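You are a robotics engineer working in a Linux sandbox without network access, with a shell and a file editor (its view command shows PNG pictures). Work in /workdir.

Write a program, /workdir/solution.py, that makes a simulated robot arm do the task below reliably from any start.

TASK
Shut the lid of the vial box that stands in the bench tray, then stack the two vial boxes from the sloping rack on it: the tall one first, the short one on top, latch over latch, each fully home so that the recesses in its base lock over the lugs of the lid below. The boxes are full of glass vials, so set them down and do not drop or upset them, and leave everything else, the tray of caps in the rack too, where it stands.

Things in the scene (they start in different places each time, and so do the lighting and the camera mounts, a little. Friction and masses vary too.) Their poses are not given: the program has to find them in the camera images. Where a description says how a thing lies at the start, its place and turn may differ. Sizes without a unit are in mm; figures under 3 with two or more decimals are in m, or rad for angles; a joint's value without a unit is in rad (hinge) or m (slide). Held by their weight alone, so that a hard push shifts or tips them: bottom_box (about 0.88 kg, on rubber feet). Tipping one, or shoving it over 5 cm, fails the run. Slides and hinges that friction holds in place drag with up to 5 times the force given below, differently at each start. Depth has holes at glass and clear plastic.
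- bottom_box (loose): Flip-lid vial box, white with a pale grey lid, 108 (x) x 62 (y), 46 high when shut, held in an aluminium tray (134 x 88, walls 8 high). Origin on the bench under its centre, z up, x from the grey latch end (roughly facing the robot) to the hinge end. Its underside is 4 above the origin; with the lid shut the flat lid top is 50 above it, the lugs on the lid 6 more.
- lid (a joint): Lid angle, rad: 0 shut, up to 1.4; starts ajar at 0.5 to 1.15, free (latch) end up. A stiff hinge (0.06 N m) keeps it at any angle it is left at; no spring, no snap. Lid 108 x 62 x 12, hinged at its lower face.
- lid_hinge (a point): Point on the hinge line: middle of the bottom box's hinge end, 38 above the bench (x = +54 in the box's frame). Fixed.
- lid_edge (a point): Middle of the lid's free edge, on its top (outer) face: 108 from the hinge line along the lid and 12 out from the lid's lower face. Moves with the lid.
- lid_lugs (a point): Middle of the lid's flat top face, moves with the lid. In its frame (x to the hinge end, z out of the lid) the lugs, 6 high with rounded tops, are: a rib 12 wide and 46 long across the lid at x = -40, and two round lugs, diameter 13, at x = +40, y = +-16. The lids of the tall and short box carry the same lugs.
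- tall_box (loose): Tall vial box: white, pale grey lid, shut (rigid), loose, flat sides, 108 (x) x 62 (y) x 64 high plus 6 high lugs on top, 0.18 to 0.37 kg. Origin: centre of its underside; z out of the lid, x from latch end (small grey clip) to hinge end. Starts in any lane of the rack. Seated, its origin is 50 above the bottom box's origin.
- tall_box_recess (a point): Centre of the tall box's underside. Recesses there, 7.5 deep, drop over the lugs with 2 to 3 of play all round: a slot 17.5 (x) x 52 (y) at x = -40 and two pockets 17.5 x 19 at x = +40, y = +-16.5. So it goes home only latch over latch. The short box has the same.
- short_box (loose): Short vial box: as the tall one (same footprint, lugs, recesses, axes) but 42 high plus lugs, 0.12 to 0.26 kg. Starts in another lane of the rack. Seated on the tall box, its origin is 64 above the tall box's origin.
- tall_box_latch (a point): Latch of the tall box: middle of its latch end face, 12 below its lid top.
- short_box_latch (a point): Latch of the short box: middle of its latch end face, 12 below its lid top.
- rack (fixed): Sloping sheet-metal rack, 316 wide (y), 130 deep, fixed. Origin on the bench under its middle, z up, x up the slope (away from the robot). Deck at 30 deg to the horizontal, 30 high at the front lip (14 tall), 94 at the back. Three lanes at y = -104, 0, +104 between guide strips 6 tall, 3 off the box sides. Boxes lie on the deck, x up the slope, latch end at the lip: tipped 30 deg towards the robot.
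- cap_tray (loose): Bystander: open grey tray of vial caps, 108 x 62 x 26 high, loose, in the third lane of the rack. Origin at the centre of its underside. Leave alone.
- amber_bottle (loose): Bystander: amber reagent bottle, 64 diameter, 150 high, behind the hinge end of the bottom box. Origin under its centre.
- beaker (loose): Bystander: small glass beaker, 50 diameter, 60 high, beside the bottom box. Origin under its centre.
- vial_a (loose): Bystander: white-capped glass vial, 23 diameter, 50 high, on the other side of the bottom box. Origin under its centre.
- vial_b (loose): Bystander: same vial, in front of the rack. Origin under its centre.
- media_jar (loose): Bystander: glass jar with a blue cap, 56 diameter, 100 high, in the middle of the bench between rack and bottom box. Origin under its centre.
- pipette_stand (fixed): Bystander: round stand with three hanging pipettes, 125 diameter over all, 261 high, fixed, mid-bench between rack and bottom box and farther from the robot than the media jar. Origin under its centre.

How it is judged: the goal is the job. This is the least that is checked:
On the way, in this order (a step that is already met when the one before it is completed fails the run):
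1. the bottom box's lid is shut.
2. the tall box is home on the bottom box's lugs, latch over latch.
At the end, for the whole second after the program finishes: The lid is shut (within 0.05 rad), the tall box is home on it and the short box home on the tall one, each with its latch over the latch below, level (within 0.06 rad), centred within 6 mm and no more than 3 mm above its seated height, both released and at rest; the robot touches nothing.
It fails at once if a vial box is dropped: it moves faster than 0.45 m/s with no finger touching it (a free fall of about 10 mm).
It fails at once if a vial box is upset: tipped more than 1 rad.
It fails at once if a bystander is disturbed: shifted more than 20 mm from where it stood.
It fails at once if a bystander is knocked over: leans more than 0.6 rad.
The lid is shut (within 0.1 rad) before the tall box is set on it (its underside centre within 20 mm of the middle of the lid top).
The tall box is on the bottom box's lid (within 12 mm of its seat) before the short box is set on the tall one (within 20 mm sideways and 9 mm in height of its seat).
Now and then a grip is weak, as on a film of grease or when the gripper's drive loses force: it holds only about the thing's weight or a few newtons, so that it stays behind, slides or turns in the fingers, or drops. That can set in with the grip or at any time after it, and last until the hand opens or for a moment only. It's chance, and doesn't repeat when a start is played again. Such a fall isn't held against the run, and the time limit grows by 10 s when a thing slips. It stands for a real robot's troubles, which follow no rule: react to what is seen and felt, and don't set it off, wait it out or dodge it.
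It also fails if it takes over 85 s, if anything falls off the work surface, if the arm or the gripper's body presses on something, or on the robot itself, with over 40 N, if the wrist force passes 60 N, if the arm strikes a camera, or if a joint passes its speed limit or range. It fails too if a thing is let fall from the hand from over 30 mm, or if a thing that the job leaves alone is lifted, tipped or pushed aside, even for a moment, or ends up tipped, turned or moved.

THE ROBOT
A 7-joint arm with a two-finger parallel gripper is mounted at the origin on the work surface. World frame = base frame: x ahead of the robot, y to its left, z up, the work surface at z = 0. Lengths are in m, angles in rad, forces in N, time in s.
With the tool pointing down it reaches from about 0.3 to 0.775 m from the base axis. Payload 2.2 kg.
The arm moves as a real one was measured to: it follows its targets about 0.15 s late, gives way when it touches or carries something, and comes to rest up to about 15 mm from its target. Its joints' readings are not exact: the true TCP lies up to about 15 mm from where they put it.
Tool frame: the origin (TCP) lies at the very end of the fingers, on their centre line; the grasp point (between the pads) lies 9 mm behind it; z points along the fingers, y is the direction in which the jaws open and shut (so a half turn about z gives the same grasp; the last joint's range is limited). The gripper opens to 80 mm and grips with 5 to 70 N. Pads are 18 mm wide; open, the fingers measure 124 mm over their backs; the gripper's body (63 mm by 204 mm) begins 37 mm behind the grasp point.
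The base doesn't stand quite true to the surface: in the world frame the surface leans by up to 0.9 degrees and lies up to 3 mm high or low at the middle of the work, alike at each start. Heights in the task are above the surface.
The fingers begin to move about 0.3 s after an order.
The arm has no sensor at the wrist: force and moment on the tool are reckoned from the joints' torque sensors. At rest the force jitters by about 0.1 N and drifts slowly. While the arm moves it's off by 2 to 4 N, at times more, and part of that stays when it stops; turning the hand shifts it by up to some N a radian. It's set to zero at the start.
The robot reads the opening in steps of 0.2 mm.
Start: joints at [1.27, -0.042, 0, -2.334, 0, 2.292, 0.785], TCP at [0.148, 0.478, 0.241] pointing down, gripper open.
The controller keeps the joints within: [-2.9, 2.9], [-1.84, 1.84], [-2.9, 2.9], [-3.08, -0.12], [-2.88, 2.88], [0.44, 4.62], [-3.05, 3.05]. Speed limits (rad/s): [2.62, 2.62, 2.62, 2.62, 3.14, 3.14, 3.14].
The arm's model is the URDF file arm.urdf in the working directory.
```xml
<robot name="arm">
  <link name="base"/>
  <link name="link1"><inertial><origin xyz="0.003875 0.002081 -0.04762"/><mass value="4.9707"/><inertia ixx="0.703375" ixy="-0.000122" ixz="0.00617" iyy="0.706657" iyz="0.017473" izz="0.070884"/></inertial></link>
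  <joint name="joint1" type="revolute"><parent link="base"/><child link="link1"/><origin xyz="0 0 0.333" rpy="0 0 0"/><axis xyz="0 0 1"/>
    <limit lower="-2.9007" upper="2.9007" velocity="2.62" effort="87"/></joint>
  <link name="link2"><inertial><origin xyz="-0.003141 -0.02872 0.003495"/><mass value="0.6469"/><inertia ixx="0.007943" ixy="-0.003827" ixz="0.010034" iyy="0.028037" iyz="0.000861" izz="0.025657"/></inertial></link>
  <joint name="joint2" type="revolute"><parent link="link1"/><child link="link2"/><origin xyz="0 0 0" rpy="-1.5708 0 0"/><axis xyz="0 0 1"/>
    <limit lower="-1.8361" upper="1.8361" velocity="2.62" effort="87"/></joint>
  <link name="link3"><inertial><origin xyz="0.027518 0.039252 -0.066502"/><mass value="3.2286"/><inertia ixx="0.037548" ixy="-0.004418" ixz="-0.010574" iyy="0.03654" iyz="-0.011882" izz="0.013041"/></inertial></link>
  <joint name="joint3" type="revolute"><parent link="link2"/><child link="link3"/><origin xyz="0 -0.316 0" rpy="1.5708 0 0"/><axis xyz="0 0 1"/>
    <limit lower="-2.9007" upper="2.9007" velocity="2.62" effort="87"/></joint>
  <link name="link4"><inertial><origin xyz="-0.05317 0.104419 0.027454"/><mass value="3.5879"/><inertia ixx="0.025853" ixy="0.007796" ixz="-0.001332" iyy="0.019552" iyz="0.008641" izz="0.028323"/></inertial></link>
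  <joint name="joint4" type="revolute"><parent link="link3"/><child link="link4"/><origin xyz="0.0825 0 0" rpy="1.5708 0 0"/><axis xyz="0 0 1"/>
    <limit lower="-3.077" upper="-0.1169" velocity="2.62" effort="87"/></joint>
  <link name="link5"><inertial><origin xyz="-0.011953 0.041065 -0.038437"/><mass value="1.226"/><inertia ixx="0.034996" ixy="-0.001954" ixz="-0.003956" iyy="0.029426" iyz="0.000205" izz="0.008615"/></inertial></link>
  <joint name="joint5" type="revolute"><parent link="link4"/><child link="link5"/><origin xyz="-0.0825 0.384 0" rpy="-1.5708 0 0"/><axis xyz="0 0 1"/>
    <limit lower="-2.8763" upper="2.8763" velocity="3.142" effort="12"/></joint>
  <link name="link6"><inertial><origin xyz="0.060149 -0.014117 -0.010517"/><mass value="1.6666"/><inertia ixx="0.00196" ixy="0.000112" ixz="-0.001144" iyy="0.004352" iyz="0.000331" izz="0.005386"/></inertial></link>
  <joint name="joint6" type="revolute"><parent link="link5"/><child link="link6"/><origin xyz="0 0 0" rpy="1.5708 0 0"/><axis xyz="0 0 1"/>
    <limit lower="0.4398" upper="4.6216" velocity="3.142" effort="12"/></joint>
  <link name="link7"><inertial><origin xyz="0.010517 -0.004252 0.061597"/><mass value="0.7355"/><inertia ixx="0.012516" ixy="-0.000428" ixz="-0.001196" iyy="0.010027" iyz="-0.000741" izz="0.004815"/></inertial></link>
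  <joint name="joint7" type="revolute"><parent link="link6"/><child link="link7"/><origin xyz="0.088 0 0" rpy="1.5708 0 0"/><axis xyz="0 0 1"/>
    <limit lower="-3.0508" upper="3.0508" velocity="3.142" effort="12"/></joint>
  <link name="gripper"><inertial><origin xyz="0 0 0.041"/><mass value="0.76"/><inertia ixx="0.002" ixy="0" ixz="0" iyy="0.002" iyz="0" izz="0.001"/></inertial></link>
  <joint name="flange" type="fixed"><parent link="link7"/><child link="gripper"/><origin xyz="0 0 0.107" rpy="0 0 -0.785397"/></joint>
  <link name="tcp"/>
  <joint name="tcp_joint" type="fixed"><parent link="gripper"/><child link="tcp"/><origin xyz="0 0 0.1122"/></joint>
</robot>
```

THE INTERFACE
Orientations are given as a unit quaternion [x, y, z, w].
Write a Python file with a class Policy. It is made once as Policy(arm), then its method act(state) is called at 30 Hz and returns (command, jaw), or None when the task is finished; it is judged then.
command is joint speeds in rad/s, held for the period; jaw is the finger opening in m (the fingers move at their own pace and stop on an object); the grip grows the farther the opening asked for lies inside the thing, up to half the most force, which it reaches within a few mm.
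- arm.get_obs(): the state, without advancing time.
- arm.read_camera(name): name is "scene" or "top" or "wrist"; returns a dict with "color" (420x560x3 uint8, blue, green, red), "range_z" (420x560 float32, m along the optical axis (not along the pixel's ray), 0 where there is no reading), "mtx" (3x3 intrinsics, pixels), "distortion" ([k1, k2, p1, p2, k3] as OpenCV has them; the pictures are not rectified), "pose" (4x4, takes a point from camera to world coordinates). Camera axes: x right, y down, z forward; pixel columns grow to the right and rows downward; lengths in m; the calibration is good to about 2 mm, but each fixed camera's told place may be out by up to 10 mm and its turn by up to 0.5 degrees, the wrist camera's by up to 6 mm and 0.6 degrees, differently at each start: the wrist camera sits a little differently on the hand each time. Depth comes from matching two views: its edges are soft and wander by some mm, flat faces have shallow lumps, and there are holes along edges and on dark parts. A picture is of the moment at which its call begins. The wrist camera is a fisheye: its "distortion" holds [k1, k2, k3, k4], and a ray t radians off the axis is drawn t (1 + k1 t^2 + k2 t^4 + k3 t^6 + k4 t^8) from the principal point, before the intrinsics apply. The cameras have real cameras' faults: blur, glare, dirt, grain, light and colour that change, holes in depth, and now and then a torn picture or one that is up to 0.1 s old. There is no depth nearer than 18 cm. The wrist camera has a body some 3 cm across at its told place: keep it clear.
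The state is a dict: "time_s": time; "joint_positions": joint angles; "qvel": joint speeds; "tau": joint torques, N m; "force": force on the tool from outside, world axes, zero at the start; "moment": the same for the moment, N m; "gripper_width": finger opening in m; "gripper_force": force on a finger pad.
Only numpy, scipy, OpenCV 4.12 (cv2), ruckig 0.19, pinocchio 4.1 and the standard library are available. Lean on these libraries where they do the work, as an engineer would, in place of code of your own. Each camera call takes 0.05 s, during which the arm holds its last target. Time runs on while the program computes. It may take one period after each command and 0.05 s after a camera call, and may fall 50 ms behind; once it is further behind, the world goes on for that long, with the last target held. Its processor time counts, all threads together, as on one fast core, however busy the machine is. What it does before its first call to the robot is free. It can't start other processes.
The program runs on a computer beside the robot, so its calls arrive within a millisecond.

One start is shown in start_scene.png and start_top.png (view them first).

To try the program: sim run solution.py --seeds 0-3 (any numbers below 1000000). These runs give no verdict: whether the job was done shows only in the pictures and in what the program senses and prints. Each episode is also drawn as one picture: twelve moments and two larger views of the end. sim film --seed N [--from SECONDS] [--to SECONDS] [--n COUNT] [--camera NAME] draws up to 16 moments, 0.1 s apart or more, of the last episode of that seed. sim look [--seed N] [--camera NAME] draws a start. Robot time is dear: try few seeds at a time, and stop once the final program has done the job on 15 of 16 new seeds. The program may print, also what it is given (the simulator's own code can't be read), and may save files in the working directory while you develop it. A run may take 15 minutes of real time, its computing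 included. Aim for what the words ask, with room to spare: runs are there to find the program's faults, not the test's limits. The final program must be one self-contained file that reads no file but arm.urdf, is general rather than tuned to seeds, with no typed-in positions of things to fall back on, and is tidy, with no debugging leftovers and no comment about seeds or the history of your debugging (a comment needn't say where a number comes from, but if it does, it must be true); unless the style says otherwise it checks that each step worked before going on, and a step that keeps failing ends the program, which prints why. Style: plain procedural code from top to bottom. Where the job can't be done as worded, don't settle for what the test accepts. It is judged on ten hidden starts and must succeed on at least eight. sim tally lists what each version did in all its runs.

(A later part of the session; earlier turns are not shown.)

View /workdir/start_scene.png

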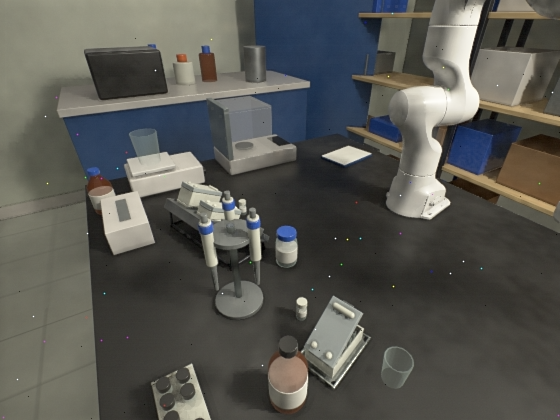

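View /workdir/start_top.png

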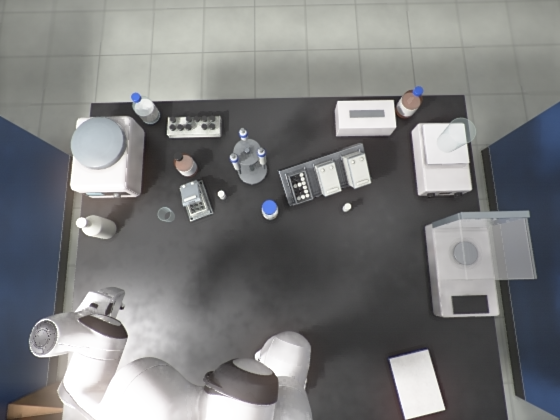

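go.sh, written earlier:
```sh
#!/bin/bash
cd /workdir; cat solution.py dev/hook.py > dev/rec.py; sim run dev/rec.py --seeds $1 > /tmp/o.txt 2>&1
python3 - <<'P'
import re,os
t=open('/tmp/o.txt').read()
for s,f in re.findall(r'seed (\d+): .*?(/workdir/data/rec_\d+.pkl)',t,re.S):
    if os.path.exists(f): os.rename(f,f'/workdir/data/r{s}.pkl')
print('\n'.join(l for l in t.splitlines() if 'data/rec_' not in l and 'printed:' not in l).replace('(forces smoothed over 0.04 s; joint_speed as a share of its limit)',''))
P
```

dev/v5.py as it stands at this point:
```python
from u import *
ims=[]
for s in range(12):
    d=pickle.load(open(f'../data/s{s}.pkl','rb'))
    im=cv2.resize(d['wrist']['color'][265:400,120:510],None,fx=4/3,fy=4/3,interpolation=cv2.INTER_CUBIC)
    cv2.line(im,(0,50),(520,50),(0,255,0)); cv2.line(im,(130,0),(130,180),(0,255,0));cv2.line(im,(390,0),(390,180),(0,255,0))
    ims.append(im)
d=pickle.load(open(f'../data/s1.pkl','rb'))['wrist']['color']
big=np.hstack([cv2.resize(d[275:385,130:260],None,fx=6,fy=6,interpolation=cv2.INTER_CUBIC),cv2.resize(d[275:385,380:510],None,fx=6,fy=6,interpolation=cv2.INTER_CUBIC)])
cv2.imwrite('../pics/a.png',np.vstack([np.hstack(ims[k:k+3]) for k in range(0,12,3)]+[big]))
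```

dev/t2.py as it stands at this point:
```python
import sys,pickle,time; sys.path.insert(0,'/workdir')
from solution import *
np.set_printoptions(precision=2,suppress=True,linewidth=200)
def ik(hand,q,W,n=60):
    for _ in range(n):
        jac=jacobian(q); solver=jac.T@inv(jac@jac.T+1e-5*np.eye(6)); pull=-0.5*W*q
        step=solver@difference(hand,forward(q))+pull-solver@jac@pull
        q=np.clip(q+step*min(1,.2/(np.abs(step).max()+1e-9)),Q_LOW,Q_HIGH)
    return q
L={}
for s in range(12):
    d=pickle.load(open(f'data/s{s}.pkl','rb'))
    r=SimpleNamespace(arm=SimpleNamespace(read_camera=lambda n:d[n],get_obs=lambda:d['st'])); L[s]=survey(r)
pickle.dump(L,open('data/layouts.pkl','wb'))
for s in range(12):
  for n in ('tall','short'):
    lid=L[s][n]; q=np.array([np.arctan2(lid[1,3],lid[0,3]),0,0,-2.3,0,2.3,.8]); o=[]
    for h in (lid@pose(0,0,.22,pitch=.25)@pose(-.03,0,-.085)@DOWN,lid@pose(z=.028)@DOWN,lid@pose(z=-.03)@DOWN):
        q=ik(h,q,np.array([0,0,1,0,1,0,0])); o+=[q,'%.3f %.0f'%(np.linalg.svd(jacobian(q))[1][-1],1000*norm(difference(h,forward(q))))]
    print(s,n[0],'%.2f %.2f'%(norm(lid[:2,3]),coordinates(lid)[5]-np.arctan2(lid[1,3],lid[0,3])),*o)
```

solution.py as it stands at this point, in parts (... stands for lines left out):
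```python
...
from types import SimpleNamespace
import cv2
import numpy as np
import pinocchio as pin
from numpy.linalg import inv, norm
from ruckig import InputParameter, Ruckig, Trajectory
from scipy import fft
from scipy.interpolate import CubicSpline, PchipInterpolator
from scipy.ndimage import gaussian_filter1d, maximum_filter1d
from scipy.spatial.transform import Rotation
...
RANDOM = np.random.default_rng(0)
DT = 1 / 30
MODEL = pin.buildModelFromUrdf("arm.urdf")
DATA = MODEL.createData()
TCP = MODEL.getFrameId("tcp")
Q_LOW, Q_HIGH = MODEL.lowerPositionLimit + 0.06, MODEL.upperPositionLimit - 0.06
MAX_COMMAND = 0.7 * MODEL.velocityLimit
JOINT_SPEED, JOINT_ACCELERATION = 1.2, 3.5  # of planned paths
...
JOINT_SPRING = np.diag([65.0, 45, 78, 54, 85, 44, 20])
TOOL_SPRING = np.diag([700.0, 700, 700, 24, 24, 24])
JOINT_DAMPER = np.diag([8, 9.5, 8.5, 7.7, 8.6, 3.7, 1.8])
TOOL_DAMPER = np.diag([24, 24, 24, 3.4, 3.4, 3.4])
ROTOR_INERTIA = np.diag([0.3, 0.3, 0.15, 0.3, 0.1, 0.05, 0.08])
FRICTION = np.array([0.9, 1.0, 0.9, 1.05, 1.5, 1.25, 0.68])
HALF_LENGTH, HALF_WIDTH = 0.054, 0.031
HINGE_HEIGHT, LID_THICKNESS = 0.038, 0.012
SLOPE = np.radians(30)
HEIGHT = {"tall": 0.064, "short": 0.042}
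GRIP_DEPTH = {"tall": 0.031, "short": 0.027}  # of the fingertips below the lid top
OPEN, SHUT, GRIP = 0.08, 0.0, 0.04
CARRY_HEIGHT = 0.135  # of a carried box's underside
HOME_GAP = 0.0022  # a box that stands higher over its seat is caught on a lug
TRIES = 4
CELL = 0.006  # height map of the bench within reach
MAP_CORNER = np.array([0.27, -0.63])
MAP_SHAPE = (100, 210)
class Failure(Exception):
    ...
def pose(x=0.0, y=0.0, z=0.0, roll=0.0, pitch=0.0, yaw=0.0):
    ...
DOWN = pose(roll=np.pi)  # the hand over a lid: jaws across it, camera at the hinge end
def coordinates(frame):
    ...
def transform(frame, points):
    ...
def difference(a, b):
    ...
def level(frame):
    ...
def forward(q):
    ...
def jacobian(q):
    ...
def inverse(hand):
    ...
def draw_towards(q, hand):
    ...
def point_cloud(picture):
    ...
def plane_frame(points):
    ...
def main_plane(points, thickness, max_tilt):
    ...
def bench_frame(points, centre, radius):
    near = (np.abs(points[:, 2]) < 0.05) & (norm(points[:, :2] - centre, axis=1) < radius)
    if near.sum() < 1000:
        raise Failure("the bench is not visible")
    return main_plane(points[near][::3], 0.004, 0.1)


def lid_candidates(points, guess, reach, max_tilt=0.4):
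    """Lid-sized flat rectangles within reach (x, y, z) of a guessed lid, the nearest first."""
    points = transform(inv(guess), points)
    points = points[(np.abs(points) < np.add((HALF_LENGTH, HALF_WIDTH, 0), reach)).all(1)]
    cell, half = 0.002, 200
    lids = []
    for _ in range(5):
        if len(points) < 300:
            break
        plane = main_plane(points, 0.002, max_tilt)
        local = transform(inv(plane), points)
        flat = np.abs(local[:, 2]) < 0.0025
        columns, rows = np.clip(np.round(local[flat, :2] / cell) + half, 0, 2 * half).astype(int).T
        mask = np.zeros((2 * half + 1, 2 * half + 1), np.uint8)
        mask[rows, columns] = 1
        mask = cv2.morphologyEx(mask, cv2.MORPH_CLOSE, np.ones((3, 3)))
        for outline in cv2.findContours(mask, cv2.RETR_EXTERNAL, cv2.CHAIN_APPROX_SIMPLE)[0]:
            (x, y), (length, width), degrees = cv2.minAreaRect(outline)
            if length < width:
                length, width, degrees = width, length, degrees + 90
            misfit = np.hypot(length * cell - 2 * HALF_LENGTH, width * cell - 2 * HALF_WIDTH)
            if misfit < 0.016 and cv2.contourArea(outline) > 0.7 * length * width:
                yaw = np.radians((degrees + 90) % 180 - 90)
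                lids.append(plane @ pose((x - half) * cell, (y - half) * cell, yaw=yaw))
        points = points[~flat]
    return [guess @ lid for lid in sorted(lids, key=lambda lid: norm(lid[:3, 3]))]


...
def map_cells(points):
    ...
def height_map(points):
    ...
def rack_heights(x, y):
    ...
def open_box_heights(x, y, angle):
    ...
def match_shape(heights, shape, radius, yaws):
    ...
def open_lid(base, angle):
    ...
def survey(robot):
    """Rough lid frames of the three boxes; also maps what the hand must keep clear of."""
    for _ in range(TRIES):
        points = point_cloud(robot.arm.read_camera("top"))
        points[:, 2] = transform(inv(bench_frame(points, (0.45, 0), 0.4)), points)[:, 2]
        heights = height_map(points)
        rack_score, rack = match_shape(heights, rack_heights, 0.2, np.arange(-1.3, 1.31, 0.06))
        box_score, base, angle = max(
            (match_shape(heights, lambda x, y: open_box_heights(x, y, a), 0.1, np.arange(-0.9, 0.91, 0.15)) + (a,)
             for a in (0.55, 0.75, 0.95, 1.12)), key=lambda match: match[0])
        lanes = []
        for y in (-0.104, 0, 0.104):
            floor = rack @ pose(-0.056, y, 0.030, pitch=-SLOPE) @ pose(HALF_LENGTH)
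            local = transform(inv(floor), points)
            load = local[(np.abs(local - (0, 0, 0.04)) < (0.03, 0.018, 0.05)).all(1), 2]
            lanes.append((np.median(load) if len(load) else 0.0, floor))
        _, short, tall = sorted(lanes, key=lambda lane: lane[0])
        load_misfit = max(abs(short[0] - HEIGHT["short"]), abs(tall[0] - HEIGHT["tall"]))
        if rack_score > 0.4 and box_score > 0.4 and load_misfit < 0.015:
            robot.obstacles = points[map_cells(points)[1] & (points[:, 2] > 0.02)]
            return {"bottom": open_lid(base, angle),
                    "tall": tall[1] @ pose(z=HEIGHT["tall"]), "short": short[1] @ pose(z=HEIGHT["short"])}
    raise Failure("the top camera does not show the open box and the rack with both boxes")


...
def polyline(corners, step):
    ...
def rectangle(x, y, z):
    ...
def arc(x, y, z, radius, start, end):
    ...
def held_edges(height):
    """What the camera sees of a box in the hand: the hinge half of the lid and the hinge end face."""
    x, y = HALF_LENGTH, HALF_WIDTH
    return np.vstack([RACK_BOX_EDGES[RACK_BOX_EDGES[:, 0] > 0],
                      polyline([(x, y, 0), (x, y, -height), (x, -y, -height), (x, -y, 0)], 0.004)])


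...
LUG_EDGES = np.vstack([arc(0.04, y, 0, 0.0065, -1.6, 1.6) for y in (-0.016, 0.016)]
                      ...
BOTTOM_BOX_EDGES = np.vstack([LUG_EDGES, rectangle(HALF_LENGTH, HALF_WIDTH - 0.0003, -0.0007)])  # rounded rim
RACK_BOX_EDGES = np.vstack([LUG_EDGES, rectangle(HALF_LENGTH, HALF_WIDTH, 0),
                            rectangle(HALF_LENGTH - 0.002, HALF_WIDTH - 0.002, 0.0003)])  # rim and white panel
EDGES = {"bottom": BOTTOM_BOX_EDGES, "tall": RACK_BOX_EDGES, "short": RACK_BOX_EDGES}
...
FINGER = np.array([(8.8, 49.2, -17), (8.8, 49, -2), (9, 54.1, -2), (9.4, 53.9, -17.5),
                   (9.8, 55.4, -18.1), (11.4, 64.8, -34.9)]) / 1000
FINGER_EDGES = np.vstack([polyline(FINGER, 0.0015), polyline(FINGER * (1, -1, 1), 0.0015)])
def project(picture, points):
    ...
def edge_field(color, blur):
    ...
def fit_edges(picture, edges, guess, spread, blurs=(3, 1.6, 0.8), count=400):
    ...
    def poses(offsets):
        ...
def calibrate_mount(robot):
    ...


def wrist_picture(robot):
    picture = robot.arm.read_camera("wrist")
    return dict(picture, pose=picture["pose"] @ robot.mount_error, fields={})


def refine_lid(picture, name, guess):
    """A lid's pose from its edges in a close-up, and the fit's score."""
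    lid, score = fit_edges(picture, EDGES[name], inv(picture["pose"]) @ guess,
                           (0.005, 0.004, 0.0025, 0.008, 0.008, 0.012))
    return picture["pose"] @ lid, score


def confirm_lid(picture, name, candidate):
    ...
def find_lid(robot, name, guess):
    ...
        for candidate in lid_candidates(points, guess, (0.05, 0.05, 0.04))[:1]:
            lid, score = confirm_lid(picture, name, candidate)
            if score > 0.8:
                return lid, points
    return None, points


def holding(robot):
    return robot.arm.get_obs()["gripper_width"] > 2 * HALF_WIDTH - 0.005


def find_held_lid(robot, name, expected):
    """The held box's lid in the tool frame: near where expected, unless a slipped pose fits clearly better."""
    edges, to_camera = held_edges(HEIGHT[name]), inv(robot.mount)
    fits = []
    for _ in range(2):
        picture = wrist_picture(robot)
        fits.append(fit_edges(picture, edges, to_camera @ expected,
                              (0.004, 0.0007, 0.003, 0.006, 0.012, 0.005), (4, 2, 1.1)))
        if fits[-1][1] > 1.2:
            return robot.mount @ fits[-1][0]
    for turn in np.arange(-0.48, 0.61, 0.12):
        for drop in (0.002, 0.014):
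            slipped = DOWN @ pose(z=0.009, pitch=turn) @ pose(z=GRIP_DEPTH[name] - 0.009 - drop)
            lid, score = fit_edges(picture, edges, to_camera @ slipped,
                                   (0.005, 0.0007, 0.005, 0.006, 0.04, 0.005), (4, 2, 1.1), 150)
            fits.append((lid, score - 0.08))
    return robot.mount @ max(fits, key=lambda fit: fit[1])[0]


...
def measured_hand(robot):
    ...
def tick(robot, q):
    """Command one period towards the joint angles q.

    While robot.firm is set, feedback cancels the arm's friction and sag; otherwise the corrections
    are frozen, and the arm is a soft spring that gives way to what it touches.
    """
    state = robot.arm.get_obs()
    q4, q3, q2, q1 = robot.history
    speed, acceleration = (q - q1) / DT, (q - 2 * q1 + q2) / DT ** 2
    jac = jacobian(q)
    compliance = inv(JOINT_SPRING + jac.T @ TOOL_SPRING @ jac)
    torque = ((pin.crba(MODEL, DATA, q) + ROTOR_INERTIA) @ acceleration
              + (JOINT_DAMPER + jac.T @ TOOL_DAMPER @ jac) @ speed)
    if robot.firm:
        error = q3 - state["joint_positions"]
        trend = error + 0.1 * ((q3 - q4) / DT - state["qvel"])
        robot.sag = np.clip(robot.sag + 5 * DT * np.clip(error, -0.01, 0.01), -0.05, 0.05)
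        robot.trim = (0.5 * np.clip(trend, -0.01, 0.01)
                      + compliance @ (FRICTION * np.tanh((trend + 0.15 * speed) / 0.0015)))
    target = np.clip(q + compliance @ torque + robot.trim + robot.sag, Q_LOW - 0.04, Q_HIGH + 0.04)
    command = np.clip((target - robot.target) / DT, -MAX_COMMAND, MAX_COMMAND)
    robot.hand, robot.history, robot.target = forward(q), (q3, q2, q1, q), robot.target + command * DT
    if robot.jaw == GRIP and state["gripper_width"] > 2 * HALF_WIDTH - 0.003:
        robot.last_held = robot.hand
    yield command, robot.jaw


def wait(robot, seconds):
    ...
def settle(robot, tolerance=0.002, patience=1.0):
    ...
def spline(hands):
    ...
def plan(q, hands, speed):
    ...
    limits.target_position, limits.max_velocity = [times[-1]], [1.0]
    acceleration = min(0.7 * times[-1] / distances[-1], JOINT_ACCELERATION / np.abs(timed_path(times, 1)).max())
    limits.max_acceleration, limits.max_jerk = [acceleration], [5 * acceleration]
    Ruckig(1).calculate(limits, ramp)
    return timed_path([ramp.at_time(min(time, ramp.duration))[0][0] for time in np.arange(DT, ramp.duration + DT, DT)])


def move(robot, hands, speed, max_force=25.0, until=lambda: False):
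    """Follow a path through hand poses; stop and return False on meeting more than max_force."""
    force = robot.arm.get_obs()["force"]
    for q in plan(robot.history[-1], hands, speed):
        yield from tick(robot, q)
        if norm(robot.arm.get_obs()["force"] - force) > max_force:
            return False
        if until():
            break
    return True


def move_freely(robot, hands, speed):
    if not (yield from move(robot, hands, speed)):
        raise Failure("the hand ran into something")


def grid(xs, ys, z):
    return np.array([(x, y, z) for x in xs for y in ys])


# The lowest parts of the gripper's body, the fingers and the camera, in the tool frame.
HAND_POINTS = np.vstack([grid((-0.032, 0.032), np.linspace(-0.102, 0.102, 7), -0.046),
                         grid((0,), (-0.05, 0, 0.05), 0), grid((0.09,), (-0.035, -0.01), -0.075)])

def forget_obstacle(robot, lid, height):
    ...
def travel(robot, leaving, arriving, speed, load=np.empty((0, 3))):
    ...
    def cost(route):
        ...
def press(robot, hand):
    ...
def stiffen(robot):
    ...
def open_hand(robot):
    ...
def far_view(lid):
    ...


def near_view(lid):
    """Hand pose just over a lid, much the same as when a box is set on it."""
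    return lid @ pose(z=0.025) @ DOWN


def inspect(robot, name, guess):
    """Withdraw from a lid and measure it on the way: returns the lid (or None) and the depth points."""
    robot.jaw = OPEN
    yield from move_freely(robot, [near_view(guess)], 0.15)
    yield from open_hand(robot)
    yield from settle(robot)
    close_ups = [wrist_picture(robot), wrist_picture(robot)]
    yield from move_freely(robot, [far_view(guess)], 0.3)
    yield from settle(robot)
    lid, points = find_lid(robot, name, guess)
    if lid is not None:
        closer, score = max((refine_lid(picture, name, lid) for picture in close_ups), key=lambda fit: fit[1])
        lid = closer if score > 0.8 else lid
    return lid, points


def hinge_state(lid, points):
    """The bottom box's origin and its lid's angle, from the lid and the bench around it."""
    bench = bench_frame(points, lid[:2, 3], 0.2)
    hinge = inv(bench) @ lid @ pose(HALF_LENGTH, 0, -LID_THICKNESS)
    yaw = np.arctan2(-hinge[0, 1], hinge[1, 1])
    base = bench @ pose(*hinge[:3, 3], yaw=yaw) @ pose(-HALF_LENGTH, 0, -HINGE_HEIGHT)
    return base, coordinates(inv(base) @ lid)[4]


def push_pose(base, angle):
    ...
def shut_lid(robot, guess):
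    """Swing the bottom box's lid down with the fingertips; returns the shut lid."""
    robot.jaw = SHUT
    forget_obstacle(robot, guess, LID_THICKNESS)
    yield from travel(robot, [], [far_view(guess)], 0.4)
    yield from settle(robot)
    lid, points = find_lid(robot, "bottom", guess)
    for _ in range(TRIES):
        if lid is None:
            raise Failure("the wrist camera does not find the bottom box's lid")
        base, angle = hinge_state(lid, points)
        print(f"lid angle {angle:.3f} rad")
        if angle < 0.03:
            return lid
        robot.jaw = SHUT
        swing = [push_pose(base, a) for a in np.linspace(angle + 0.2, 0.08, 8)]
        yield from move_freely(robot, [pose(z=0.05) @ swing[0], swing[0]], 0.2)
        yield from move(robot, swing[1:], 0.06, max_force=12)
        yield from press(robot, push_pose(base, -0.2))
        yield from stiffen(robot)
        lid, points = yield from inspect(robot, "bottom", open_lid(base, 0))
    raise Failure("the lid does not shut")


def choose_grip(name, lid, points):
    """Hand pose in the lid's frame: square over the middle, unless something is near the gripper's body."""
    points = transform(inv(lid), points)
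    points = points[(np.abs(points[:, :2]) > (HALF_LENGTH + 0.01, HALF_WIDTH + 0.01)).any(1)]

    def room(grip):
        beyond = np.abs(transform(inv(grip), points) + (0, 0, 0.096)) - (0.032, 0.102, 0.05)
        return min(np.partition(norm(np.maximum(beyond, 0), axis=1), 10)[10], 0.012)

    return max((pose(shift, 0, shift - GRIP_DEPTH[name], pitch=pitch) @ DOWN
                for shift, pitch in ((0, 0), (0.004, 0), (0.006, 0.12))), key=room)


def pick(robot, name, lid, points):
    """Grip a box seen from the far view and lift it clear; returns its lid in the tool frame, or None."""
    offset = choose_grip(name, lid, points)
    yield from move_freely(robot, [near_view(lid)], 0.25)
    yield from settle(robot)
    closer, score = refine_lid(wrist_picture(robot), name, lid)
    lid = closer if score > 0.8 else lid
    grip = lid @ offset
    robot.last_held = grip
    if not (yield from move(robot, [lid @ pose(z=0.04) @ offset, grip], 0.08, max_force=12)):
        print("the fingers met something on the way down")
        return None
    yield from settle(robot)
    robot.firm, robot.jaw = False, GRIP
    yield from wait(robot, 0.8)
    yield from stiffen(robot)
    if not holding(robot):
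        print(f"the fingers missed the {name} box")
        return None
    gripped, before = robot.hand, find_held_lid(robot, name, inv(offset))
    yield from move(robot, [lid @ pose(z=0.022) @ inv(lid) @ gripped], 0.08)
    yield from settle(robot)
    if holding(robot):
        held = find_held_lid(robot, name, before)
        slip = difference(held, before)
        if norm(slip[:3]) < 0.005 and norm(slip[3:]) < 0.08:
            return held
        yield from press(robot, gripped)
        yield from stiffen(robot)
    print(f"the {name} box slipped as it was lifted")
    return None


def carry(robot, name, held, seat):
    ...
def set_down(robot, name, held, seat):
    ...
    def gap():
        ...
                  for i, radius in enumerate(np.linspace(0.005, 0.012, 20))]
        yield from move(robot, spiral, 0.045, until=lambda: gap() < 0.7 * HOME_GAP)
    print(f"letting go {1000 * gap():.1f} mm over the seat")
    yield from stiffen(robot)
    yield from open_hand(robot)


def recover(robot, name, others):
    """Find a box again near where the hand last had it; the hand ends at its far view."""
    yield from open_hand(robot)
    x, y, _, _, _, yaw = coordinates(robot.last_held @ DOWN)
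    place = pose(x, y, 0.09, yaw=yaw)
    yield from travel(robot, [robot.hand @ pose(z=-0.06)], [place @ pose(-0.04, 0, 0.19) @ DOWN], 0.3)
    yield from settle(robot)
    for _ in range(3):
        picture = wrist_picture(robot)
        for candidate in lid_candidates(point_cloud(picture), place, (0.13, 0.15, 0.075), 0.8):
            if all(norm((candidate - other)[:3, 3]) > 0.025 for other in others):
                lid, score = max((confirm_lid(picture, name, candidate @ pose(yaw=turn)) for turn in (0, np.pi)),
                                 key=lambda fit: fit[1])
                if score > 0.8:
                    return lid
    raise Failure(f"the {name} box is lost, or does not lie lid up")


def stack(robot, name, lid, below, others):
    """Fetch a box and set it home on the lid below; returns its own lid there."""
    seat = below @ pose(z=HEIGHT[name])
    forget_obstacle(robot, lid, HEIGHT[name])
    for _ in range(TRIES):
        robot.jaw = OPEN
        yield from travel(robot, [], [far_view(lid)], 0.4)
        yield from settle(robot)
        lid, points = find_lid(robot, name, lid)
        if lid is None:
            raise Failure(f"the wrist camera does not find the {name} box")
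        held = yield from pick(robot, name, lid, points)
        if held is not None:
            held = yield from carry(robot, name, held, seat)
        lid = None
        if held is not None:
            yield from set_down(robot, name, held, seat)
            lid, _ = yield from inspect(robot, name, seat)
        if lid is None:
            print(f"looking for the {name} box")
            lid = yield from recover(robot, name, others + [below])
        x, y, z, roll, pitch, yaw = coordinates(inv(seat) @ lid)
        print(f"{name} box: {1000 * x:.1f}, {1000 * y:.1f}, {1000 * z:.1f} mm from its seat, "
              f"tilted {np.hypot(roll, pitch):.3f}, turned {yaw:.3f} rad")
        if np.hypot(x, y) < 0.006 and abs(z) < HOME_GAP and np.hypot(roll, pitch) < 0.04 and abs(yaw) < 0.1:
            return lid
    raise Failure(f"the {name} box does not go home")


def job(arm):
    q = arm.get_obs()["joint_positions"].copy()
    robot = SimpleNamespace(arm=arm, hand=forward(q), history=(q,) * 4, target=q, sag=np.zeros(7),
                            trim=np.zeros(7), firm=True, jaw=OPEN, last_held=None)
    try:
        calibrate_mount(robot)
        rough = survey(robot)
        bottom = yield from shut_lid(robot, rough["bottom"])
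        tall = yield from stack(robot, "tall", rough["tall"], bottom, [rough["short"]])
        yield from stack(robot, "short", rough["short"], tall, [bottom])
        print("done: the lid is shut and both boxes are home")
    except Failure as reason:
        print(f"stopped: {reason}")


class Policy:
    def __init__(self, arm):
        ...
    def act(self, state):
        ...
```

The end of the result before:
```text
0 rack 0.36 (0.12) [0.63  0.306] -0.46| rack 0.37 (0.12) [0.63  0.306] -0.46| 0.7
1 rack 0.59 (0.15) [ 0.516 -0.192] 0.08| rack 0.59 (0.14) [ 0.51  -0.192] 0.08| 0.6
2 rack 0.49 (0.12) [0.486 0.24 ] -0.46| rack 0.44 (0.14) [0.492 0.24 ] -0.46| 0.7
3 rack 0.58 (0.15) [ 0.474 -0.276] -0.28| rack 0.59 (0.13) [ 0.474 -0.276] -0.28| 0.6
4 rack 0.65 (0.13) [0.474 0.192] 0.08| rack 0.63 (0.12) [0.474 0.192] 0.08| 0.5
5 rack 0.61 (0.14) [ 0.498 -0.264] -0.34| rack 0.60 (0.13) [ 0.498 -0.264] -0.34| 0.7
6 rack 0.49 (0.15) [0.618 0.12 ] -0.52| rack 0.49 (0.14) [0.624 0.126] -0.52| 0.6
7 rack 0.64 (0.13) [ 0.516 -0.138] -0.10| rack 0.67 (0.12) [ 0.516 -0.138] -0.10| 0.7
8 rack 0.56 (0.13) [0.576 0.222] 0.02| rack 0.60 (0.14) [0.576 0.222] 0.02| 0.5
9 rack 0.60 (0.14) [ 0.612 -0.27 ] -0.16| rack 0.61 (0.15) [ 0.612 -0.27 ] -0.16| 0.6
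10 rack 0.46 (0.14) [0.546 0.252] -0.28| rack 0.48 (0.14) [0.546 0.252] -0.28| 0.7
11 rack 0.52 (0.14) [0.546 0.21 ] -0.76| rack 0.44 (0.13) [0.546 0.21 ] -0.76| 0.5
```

```bash
cd /workdir; sed -i 's/rack_score > 0.4 and box_score > 0.4/rack_score > 0.2 and box_score > 0.42/' solution.py; OMP_NUM_THREADS=1 python3 - <<'E'
import pickle
from solution import *
for s in range(12):
    d=pickle.load(open(f'data/s{s}.pkl','rb'))
    L=survey(SimpleNamespace(arm=SimpleNamespace(read_camera=lambda n:d[n]))); O=pickle.load(open('data/layouts.pkl','rb'))[s]
    print(s,[round(1000*norm((L[k]-O[k])[:3,3])) for k in L],end='; ')
E
echo; dev/go.sh 4,8,10,11
```

```text
0 [9, 8, 4]; 1 [6, 3, 7]; 2 [12, 6, 2]; 3 [5, 4, 8]; 4 [8, 12, 10]; 5 [0, 6, 6]; 6 [3, 12, 10]; 7 [8, 6, 6]; 8 [8, 2, 6]; 9 [6, 10, 7]; 10 [5, 4, 7]; 11 [6, 7, 8]; 
seed 4: ran (50.11 s, 4.28 s of it while the program computed)
  peaks : {'wrist_N': 11.05, 'joint_speed': 0.52}
      4.1 lid angle 0.950 rad
     11.5 lid angle -0.004 rad
     27.2 letting go 0.4 mm over the seat
     31.2 tall box: 2.7, -0.7, 0.4 mm from its seat, tilted 0.008, turned -0.004 rad
     44.9 letting go 0.1 mm over the seat
     48.7 short box: 0.6, -1.2, -0.3 mm from its seat, tilted 0.001, turned -0.002 rad
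     48.7 done: the lid is shut and both boxes are home
seed 8: ran (51.43 s, 4.72 s of it while the program computed)
  peaks : {'wrist_N': 15.78, 'joint_speed': 0.42}
      4.9 lid angle 1.124 rad
     12.5 lid angle -0.003 rad
     27.6 letting go 0.2 mm over the seat
     31.6 tall box: 1.8, -1.8, 0.4 mm from its seat, tilted 0.007, turned -0.007 rad
     46.5 letting go 0.0 mm over the seat
     50.1 short box: 0.1, -1.2, -0.0 mm from its seat, tilted 0.002, turned -0.002 rad
     50.1 done: the lid is shut and both boxes are home
seed 10: ran (52.48 s, 4.25 s of it while the program computed)
  peaks : {'wrist_N': 11.41, 'joint_speed': 0.61}
      4.5 lid angle 1.038 rad
     12.0 lid angle -0.008 rad
     28.7 letting go 0.4 mm over the seat
     32.6 tall box: 2.3, -1.4, 0.4 mm from its seat, tilted 0.010, turned -0.002 rad
     47.5 letting go 0.0 mm over the seat
     51.1 short box: 0.3, -1.0, 0.2 mm from its seat, tilted 0.003, turned -0.001 rad
     51.1 done: the lid is shut and both boxes are home
seed 11: ran (55.01 s, 4.51 s of it while the program computed)
  peaks : {'wrist_N': 16.31, 'joint_speed': 0.67}
      5.0 lid angle 0.521 rad
     11.8 lid angle -0.009 rad
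     28.6 letting go 0.4 mm over the seat
     32.6 tall box: 2.4, -2.0, 0.6 mm from its seat, tilted 0.008, turned 0.002 rad
     50.0 letting go -0.1 mm over the seat
     53.6 short box: 0.1, -1.2, -0.2 mm from its seat, tilted 0.001, turned -0.002 rad
     53.6 done: the lid is shut and both boxes are home
seed 4 drawn, picture: /workdir/pics/film_23_4.png
seed 8 drawn, picture: /workdir/pics/film_23_8.png
seed 10 drawn, picture: /workdir/pics/film_23_10.png
seed 11 drawn, picture: /workdir/pics/film_23_11.png
4 run
```

```bash
cd /workdir; cat > dev/dec.py <<'E'
import sys,pickle; sys.path.insert(0,'/workdir')
from solution import *
np.set_printoptions(precision=1,suppress=True,linewidth=200)
for s in sys.argv[1:]:
    R=pickle.load(open(f'data/r{s}.pkl','rb')); L=R['log']; F=R['fits']
    rel=[i for i in range(1,len(L)) if L[i][3]==OPEN and L[i-1][3]==GRIP]
    near=[(f[0],f[1]['pose']@f[4],f[5]) for f in F[1:] if f[2][:,0].min()<0 and norm(f[4][:3,3])<.17]
    for i in rel:
        t=L[i][0]['time_s']; h=[x for x in R['held'] if x[0]<t][-1]; H=HEIGHT[h[1]]
        hand=forward(L[i][0]['joint_positions']); P=hand@h[4]
        bel=[n for n in near if n[0]<t and norm((n[1]-P)[:3,3]+(0,0,H))<.02]
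        aft=[n for n in near if n[0]>t]
        if not bel or not aft: continue
        B=bel[-1][1]; u=lambda T:coordinates(inv(B)@T@pose(z=-H))*1000
        j=max(k for k in range(i) if L[k][2] and not L[k+1][2]) 
        print(s,h[1],'at soften',u(forward(L[j][0]['joint_positions'])@h[4])[:3],'release',u(P),'after',u(aft[0][1]),'held',coordinates(DOWN@h[4])*1000,'tilt',coordinates(B)[3:5]*1000)
E
python3 dev/dec.py 4 8 10 11
```

View /workdir/pics/film_23_11.png

```text
4 tall at soften [-0.1 -0.   1.4] release [ 1.1 -0.   0.8 -1.  -1.6 -1.1] after [ 2.3 -1.   0.5 -5.8  6.7 -3.6] held [-0.9  0.  31.3 -0.8 20.7 -0.4] tilt [-14.1 -27.7]
4 short at soften [ 0.1 -0.1  1.1] release [-0.  -0.1  0.4 -0.6  0.7  0.5] after [ 0.6 -1.2 -0.2  0.2  0.1 -2.9] held [-1.4 -0.  26.7  5.6 11.7  1. ] tilt [-19.4 -20.5]
8 tall at soften [-0.8  0.3  1.1] release [ 1.3 -0.8  0.7 -1.6 -3.6 -0.8] after [ 1.6 -2.1  0.4 -5.2  4.3 -6.5] held [-1.  -0.2 31.2  2.5 12.6  2.6] tilt [-23.6 -19.7]
8 short at soften [ 0.1 -0.2  1.2] release [-0.2 -0.2  0.2 -0.6  1.4  1.4] after [ 0.4 -1.3  0.3 -2.  -2.5 -1.9] held [-0.6 -0.1 27.6  2.2 10.5  1.8] tilt [-28.4 -15.8]
10 tall at soften [-0.2  0.2  1.8] release [ 1.2 -0.1  0.7 -2.  -4.  -0.6] after [ 1.8 -1.8  0.4 -5.1  7.7 -1.6] held [-0.5  0.  31.5  1.7 22.1 -2.4] tilt [-22.9 -19.1]
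10 short at soften [ 0.  -0.1  0.9] release [-0.2  0.1 -0.  -0.7  2.  -0.6] after [ 0.4 -0.9 -0.1  1.  -2.1 -1.4] held [-0.5 -0.1 27.7  5.  15.7  1.1] tilt [-27.2 -12.4]
11 tall at soften [0.  0.  1.2] release [ 1.7 -0.8  1.1 -0.8 -2.5  0.1] after [ 1.9 -2.2  0.6 -2.8  8.   2.6] held [-0.2  0.3 31.6 -2.5  9.5 -1. ] tilt [-25.5 -26.1]
11 short at soften [ 0.1 -0.1  1.2] release [-0.3  0.2  0.2  0.5  1.2 -0.4] after [ 0.  -1.2 -0.2  0.5  1.  -2.1] held [-0.5  0.1 27.5  0.2 15.   2.5] tilt [-27.5 -18.4]
```

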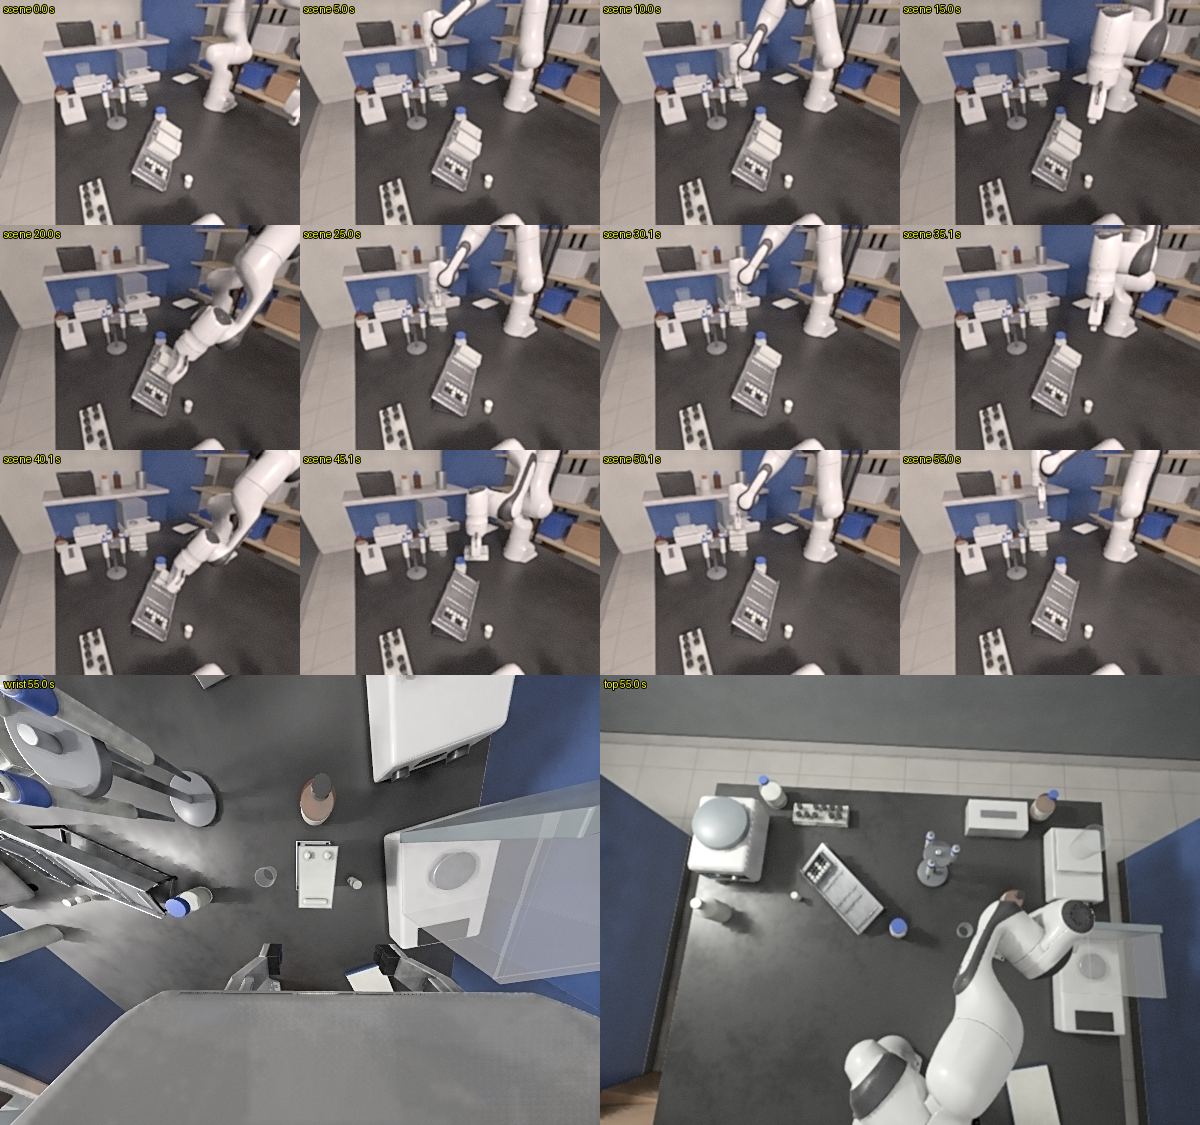

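```bash
cd /workdir; cat > dev/t11.py <<'E'
import sys,pickle; sys.path.insert(0,'/workdir')
from solution import *
np.set_printoptions(precision=2,suppress=True,linewidth=200)
RR=[pickle.load(open(f'data/r{s}.pkl','rb')) for s in (4,8,10,11)]
for inset in (0,.0005,.001):
  o={'tall':[],'short':[]}
  for R in RR:
    for t,n,p,e,r in R['held']:
        x,y,h=.054-inset,.031-inset,HEIGHT[n]
        E=np.vstack([RACK_BOX_EDGES[RACK_BOX_EDGES[:,0]>0],polyline([(x,y,-.014),(x,y,-h),(x,-y,-h),(x,-y,-.014)],.004)])
        T,s=fit_edges(p,E,inv(R['mount'])@DOWN@pose(z=GRIP_DEPTH[n]),(.004,.0007,.003,.006,.012,.005),(4,2,1.1)); o[n].append(np.r_[coordinates(DOWN@R['mount']@T)*1000,s*100])
  for n in o: print(inset,n,np.mean(o[n],0),np.std(o[n],0))
for R in RR:
    o=[]
    for t,p,E,g,T,s,sp in R['fits'][1:]:
        if norm(T[:3,3])>.17:
            P=point_cloud(p)
            for turn in (0,np.pi):
                l=transform(inv(p['pose']@g@pose(yaw=turn)),P); o.append(np.median(l[(np.abs(l-(-.04,0,0))<(.004,.006,.015)).all(1),2])*1000)
    print(np.array(o))
E
OMP_NUM_THREADS=1 python3 dev/t11.py
```

```text
0 tall [ -0.73  -0.05  31.21  -0.06  14.59  -0.54 131.34] [0.32 0.13 0.2  1.86 4.07 1.16 6.45]
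0 short [ -0.87  -0.06  27.25   0.85  13.2    0.22 135.67] [0.34 0.08 0.39 1.91 2.88 0.68 5.07]
0.0005 tall [ -0.57  -0.05  31.06   2.63   5.84  -0.13 137.19] [0.3  0.13 0.18 1.71 2.77 1.11 7.78]
0.0005 short [ -0.7   -0.06  27.06   3.27   3.28   0.98 140.03] [0.35 0.09 0.38 1.42 2.69 0.75 5.2 ]
0.001 tall [ -0.34  -0.05  30.99   6.21  -3.97   0.44 136.05] [0.31 0.13 0.22 2.67 1.83 1.25 7.69]
0.001 short [ -0.48  -0.07  26.94   5.78  -7.57   1.67 138.22] [0.39 0.09 0.41 1.52 2.36 0.64 5.56]
[ 5.19 -0.16  5.46  0.13  5.23 -0.08  5.29  0.19  5.31 -0.18  5.26 -0.11]
[ 5.39  0.15  5.51  0.07  5.08  0.27  5.32 -0.02  4.74  0.18  5.26 -0.04]
[ 5.32 -0.42  5.26  0.15  5.05  0.11  5.24  0.07  5.38  0.06  5.14  0.01]
[ 5.81 -0.04  5.63 -0.11  5.22  0.19  5.21 -0.04  4.76  0.17  5.22 -0.02]
```

```bash
cd /workdir; python3 - <<'E'
s=open('solution.py').read()
def between(a,b,new):
    global s
    i=s.index(a); j=s.index(b,i); s=s[:i]+new+s[j:]
def rep(a,b):
    global s
    assert a in s,a
    s=s.replace(a,b)
rep('''    x, y = HALF_LENGTH, HALF_WIDTH
''','''    x, y = HALF_LENGTH - 0.0007, HALF_WIDTH - 0.0007  # the lid overhangs the body a little
''')
rep("polyline([(x, y, 0), (x, y, -height), (x, -y, -height), (x, -y, 0)], 0.004)","polyline([(x, y, -0.014), (x, y, -height), (x, -y, -height), (x, -y, -0.014)], 0.004)")
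rep('''def lid_candidates(''','''def shows_rib(points, lid):
    """Whether the rib stands where a lid frame puts it, which tells the latch end and the top side."""
    local = transform(inv(lid), points)
    heights = local[(np.abs(local - (-0.04, 0, 0)) < (0.004, 0.007, 0.012)).all(1), 2]
    return len(heights) > 5 and np.median(heights) > 0.002


def lid_candidates(''')
rep('"""Lid-sized flat rectangles within reach (x, y, z) of a guessed lid, the nearest first."""','"""Lid-sized rectangles with a rib, within reach (x, y, z) of a guessed lid, the nearest first."""')
between("                yaw = np.radians((degrees + 90)","        points = points[~flat]",'''                both_ways = [plane @ pose((x - half) * cell, (y - half) * cell, yaw=np.radians(degrees + turn))
                             for turn in (0, 180)]
                lids += [lid for lid in both_ways if shows_rib(points, lid)]
''')
between("def refine_lid(","def holding(",'''def refine_lid(pictures, name, guess):
    """A lid's pose from its edges in the best of some close-ups, or the guess if none shows it well."""
    fits = [(guess, 0.8)]
    for picture in pictures:
        lid, score = fit_edges(picture, EDGES[name], inv(picture["pose"]) @ guess,
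                               (0.005, 0.004, 0.0025, 0.008, 0.008, 0.012))
        fits.append((picture["pose"] @ lid, score))
    return max(fits, key=lambda fit: fit[1])[0]


def find_lid(robot, guess, reach=(0.05, 0.05, 0.04), max_tilt=0.4, others=()):
    """From a far view: the lid nearest a guess that is none of the others (or None), and the depth points."""
    for _ in range(3):
        points = point_cloud(wrist_picture(robot))
        for lid in lid_candidates(points, guess, reach, max_tilt):
            if all(norm((lid - other)[:3, 3]) > 0.03 for other in others):
                return lid, points
    return None, points


''')
rep("def lid_candidates(points, guess, reach, max_tilt=0.4):","def lid_candidates(points, guess, reach, max_tilt):")
between("def move(robot","def move_freely",'''def move(robot, hands, speed, max_force=25.0, until=lambda: False):
    """Follow a path through hand poses until told to stop; returns False on meeting more than max_force."""
    force = robot.arm.get_obs()["force"]
    for q in plan(robot.history[-1], hands, speed):
        yield from tick(robot, q)
        blocked = norm(robot.arm.get_obs()["force"] - force) > max_force
        if blocked or until():
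            yield from brake(robot)
            return not blocked
    return True


def brake(robot):
    step = robot.history[-1] - robot.history[-2]
    periods = int(np.abs(step).max() / DT ** 2 / (2 * JOINT_ACCELERATION))
    for left in range(periods, 0, -1):
        yield from tick(robot, robot.history[-1] + step * left / (periods + 1))


''')
between("def move_freely","def grid(",'''def move_freely(robot, hands, speed):
    """A move that should meet nothing; it is cut short if a carried box is lost."""
    if not (yield from move(robot, hands, speed, until=lambda: robot.jaw == GRIP and not holding(robot))):
        raise Failure("the hand ran into something")


''')
rep('''    if robot.jaw == GRIP and state["gripper_width"] > 2 * HALF_WIDTH - 0.003:
        robot.last_held = robot.hand
''','')
rep(", jaw=OPEN, last_held=None)",", jaw=OPEN)")
rep("    robot.last_held = grip\n","")
between("    lid, points = find_lid(robot, name, guess)\n    if lid is not None:","def hinge_state",'''    lid, points = find_lid(robot, guess, others=others)
    return None if lid is None else refine_lid(close_ups, name, lid), points


''')
rep("def inspect(robot, name, guess):","def inspect(robot, name, guess, others=()):")
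rep('find_lid(robot, "bottom", guess)','find_lid(robot, guess)')
rep('''    closer, score = refine_lid(wrist_picture(robot), name, lid)
    lid = closer if score > 0.8 else lid
''','''    lid = refine_lid([wrist_picture(robot), wrist_picture(robot)], name, lid)
''')
rep('''    return max((pose(shift, 0, shift - GRIP_DEPTH[name], pitch=pitch) @ DOWN
                for shift, pitch in ((0, 0), (0.004, 0), (0.006, 0.12))), key=room)
''','''    grip = max((pose(shift, 0, shift - GRIP_DEPTH[name], pitch=pitch) @ DOWN
                for shift, pitch in ((0, 0), (0.004, 0), (0.006, 0.12))), key=room)
    if room(grip) == 0:
        raise Failure(f"there is no room for the gripper at the {name} box")
    return grip
''')
rep('''    if not holding(robot):
        print(f"the fingers missed the {name} box")
''','''    if not holding_firmly(robot):
        print(f"no firm grip on the {name} box")
''')
rep("if norm(slip[:3]) < 0.005 and norm(slip[3:]) < 0.08:","if norm(slip[:3]) < 0.004 and norm(slip[3:]) < 0.06 and holding_firmly(robot):")
rep('''def find_held_lid(''','''def holding_firmly(robot):
    return holding(robot) and robot.arm.get_obs()["gripper_force"] > 15


def find_held_lid(''')
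between("def recover(","def job(",'''def recover(robot, name, others):
    """Open the hand, rise, and find a box again near where the hand stopped; returns its lid."""
    yield from open_hand(robot)
    x, y, _, _, _, yaw = coordinates(robot.hand @ DOWN)
    place = pose(x, y, 0.09, yaw=yaw)
    yield from move_freely(robot, [robot.hand @ pose(z=-0.05), place @ pose(-0.04, 0, 0.205) @ DOWN], 0.3)
    yield from settle(robot)
    lid, _ = find_lid(robot, place, (0.14, 0.17, 0.085), 0.8, others)
    if lid is None:
        raise Failure(f"the {name} box is lost, or does not lie lid up")
    return lid


def is_home(name, lid, seat):
    x, y, z, roll, pitch, yaw = coordinates(inv(seat) @ lid)
    print(f"{name} box: {1000 * x:.1f}, {1000 * y:.1f}, {1000 * z:.1f} mm from its seat, "
          f"tilted {np.hypot(roll, pitch):.3f}, turned {yaw:.3f} rad")
    return np.hypot(x, y) < 0.006 and abs(z) < HOME_GAP and np.hypot(roll, pitch) < 0.04 and abs(yaw) < 0.1


def stack(robot, lids, name, below):
    """Fetch a box and set it home on the one below, keeping the table of lid poses up to date."""
    forget_obstacle(robot, lids[name], HEIGHT[name])
    for _ in range(TRIES):
        seat = lids[below] @ pose(z=HEIGHT[name])
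        others = [lid for other, lid in lids.items() if other != name]
        yield from travel(robot, [], [far_view(lids[name])], 0.4)
        yield from settle(robot)
        lid, points = find_lid(robot, lids[name], others=others)
        if lid is None:
            raise Failure(f"the wrist camera does not find the {name} box")
        held = yield from pick(robot, name, lid, points)
        if held is not None:
            held = yield from carry(robot, name, held, seat)
        lid = None
        if held is not None:
            yield from set_down(robot, name, held, seat)
            lid, _ = yield from inspect(robot, name, seat, others)
        if lid is None:
            print(f"looking for the {name} box")
            lid = yield from recover(robot, name, others)
            if 0.06 < norm((lid - seat)[:2, 3]) < 0.15:  # it may have knocked the stack as it fell
                yield from remeasure(robot, lids, below, lid)
        lids[name] = lid
        if is_home(name, lid, lids[below] @ pose(z=HEIGHT[name])):
            return
    raise Failure(f"the {name} box does not go home")


''')
rep('''def is_home(''','''def remeasure(robot, lids, name, fallen):
    """Measure the top of the stack afresh; it must still be level and at its height."""
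    yield from move_freely(robot, [far_view(lids[name])], 0.3)
    lid, _ = yield from inspect(robot, name, lids[name], [fallen])
    if lid is None or norm(coordinates(inv(lids[name]) @ lid)[2:5] / (HOME_GAP, 0.04, 0.04), np.inf) > 1:
        raise Failure(f"a falling box has knocked the {name} box out of place")
    lids[name] = lid


def is_home(''')
between("        rough = survey(robot)",'        print("done','''        lids = survey(robot)
        lids["bottom"] = yield from shut_lid(robot, lids["bottom"])
        yield from stack(robot, lids, "tall", "bottom")
        yield from stack(robot, lids, "short", "tall")
''')
rep('''    yield from settle(robot)
    return find_held_lid(robot, name, held) if holding(robot) else None
''','''    yield from settle(robot)
    if not holding(robot):
        print(f"the {name} box slipped out of the hand")
        return None
    return find_held_lid(robot, name, held)
''')
open('solution.py','w').write(s)
E
cat > dev/inject.py <<'E'

# ---- dev only: loosen the jaws on purpose to exercise the recovery code
_PLAN=__PLAN__
_W=dict(n=0,until=-1,jaw=None)
_carry=carry; _pick=pick; _mv=move
def pick(robot,name,lid,points):
    _W['n']+=1; _W['phase']='pick'; _W['t0']=None
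    return (yield from _pick(robot,name,lid,points))
def carry(robot,name,held,seat):
    _W['phase']='carry'; _W['t0']=_t()
    return (yield from _carry(robot,name,held,seat))
def move(robot,hands,speed,*a,**k):
    if _W.get('phase')=='pick' and robot.jaw==GRIP and speed==0.08: _W['phase']='lift'; _W['t0']=_t()
    return (yield from _mv(robot,hands,speed,*a,**k))
_act=Policy.act
def _act2(s,st):
    r=_act(s,st)
    if r is None: return r
    p=_PLAN.get(_W['n'])
    if p and _W.get('phase')==p[0] and _W['t0'] is not None and _t()-_W['t0']>=p[1]:
        _W['until']=_t()+p[2]; _W['jaw']=p[3]; del _PLAN[_W['n']]; print('INJECT',p)
    return (r[0],_W['jaw']) if _t()<_W['until'] and r[1]==GRIP else r
Policy.act=_act2
E
sed -i 's#cat solution.py dev/hook.py > dev/rec.py;#cat solution.py dev/hook.py > dev/rec.py; [ -n "$2" ] \&\& sed "s/__PLAN__/$2/" dev/inject.py >> dev/rec.py;#' dev/go.sh
dev/go.sh 5 "{1:('lift',0,1.2,0.0635),3:('carry',2.0,0.15,0.066)}"
```

```text
seed 5: stopped at 79.56 s: the program stopped with an error, or used up its computing time (79.56 s, 3.46 s of it while the program computed)
  peaks : {'wrist_N': 24.59, 'joint_speed': 0.56}
    Traceback (most recent call last):
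      File "/workdir/dev/rec.py", line 906, in _act2
        r=_act(s,st)
      File "/workdir/dev/rec.py", line 888, in act
        if r is None: s.save()
                      ~~~~~~^^
      File "/workdir/dev/rec.py", line 884, in save
        _pk.dump(_REC,open(s.f,'wb'))
        ~~~~~~~~^^^^^^^^^^^^^^^^^^^^^
    OSError: [Errno 27] File too large
      2.4 lid angle 0.790 rad
      9.2 lid angle -0.002 rad
     16.7 INJECT ('lift', 0, 1.2, 0.0635)
     18.6 DEV held [ 0.1 -0.4  9.2  4.3  0.5  0.6] change [  0.7  -0.4 -22.   -0.   -1.2  -0.7] 0.7s
     19.6 the tall box slipped as it was lifted
     19.6 looking for the tall box
     22.5 tall box: 238.9, -691.8, 9.2 mm from its seat, tilted 0.515, turned 0.064 rad
     29.5 DEV held [ 0.9 -0.1  8.1  1.6 -0.9  2.7] change [  1.2  -0.  -23.4  -0.9  -3.5   0.1] 0.6s
     30.9 the tall box slipped as it was lifted
     30.9 looking for the tall box
     33.7 tall box: 239.1, -693.1, 9.4 mm from its seat, tilted 0.517, turned 0.061 rad
     39.3 no firm grip on the tall box
     39.3 looking for the tall box
     42.1 tall box: 237.9, -692.3, 8.5 mm from its seat, tilted 0.519, turned 0.062 rad
     57.1 letting go 0.1 mm over the seat
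     60.8 tall box: 1.4, 1.3, 0.5 mm from its seat, tilted 0.002, turned -0.004 rad
     76.0 letting go -0.4 mm over the seat
     79.6 short box: 0.4, 0.2, -0.2 mm from its seat, tilted 0.002, turned -0.004 rad
     79.6 done: the lid is shut and both boxes are home
seed 5 drawn, picture: /workdir/pics/film_24_5.png
1 run
```

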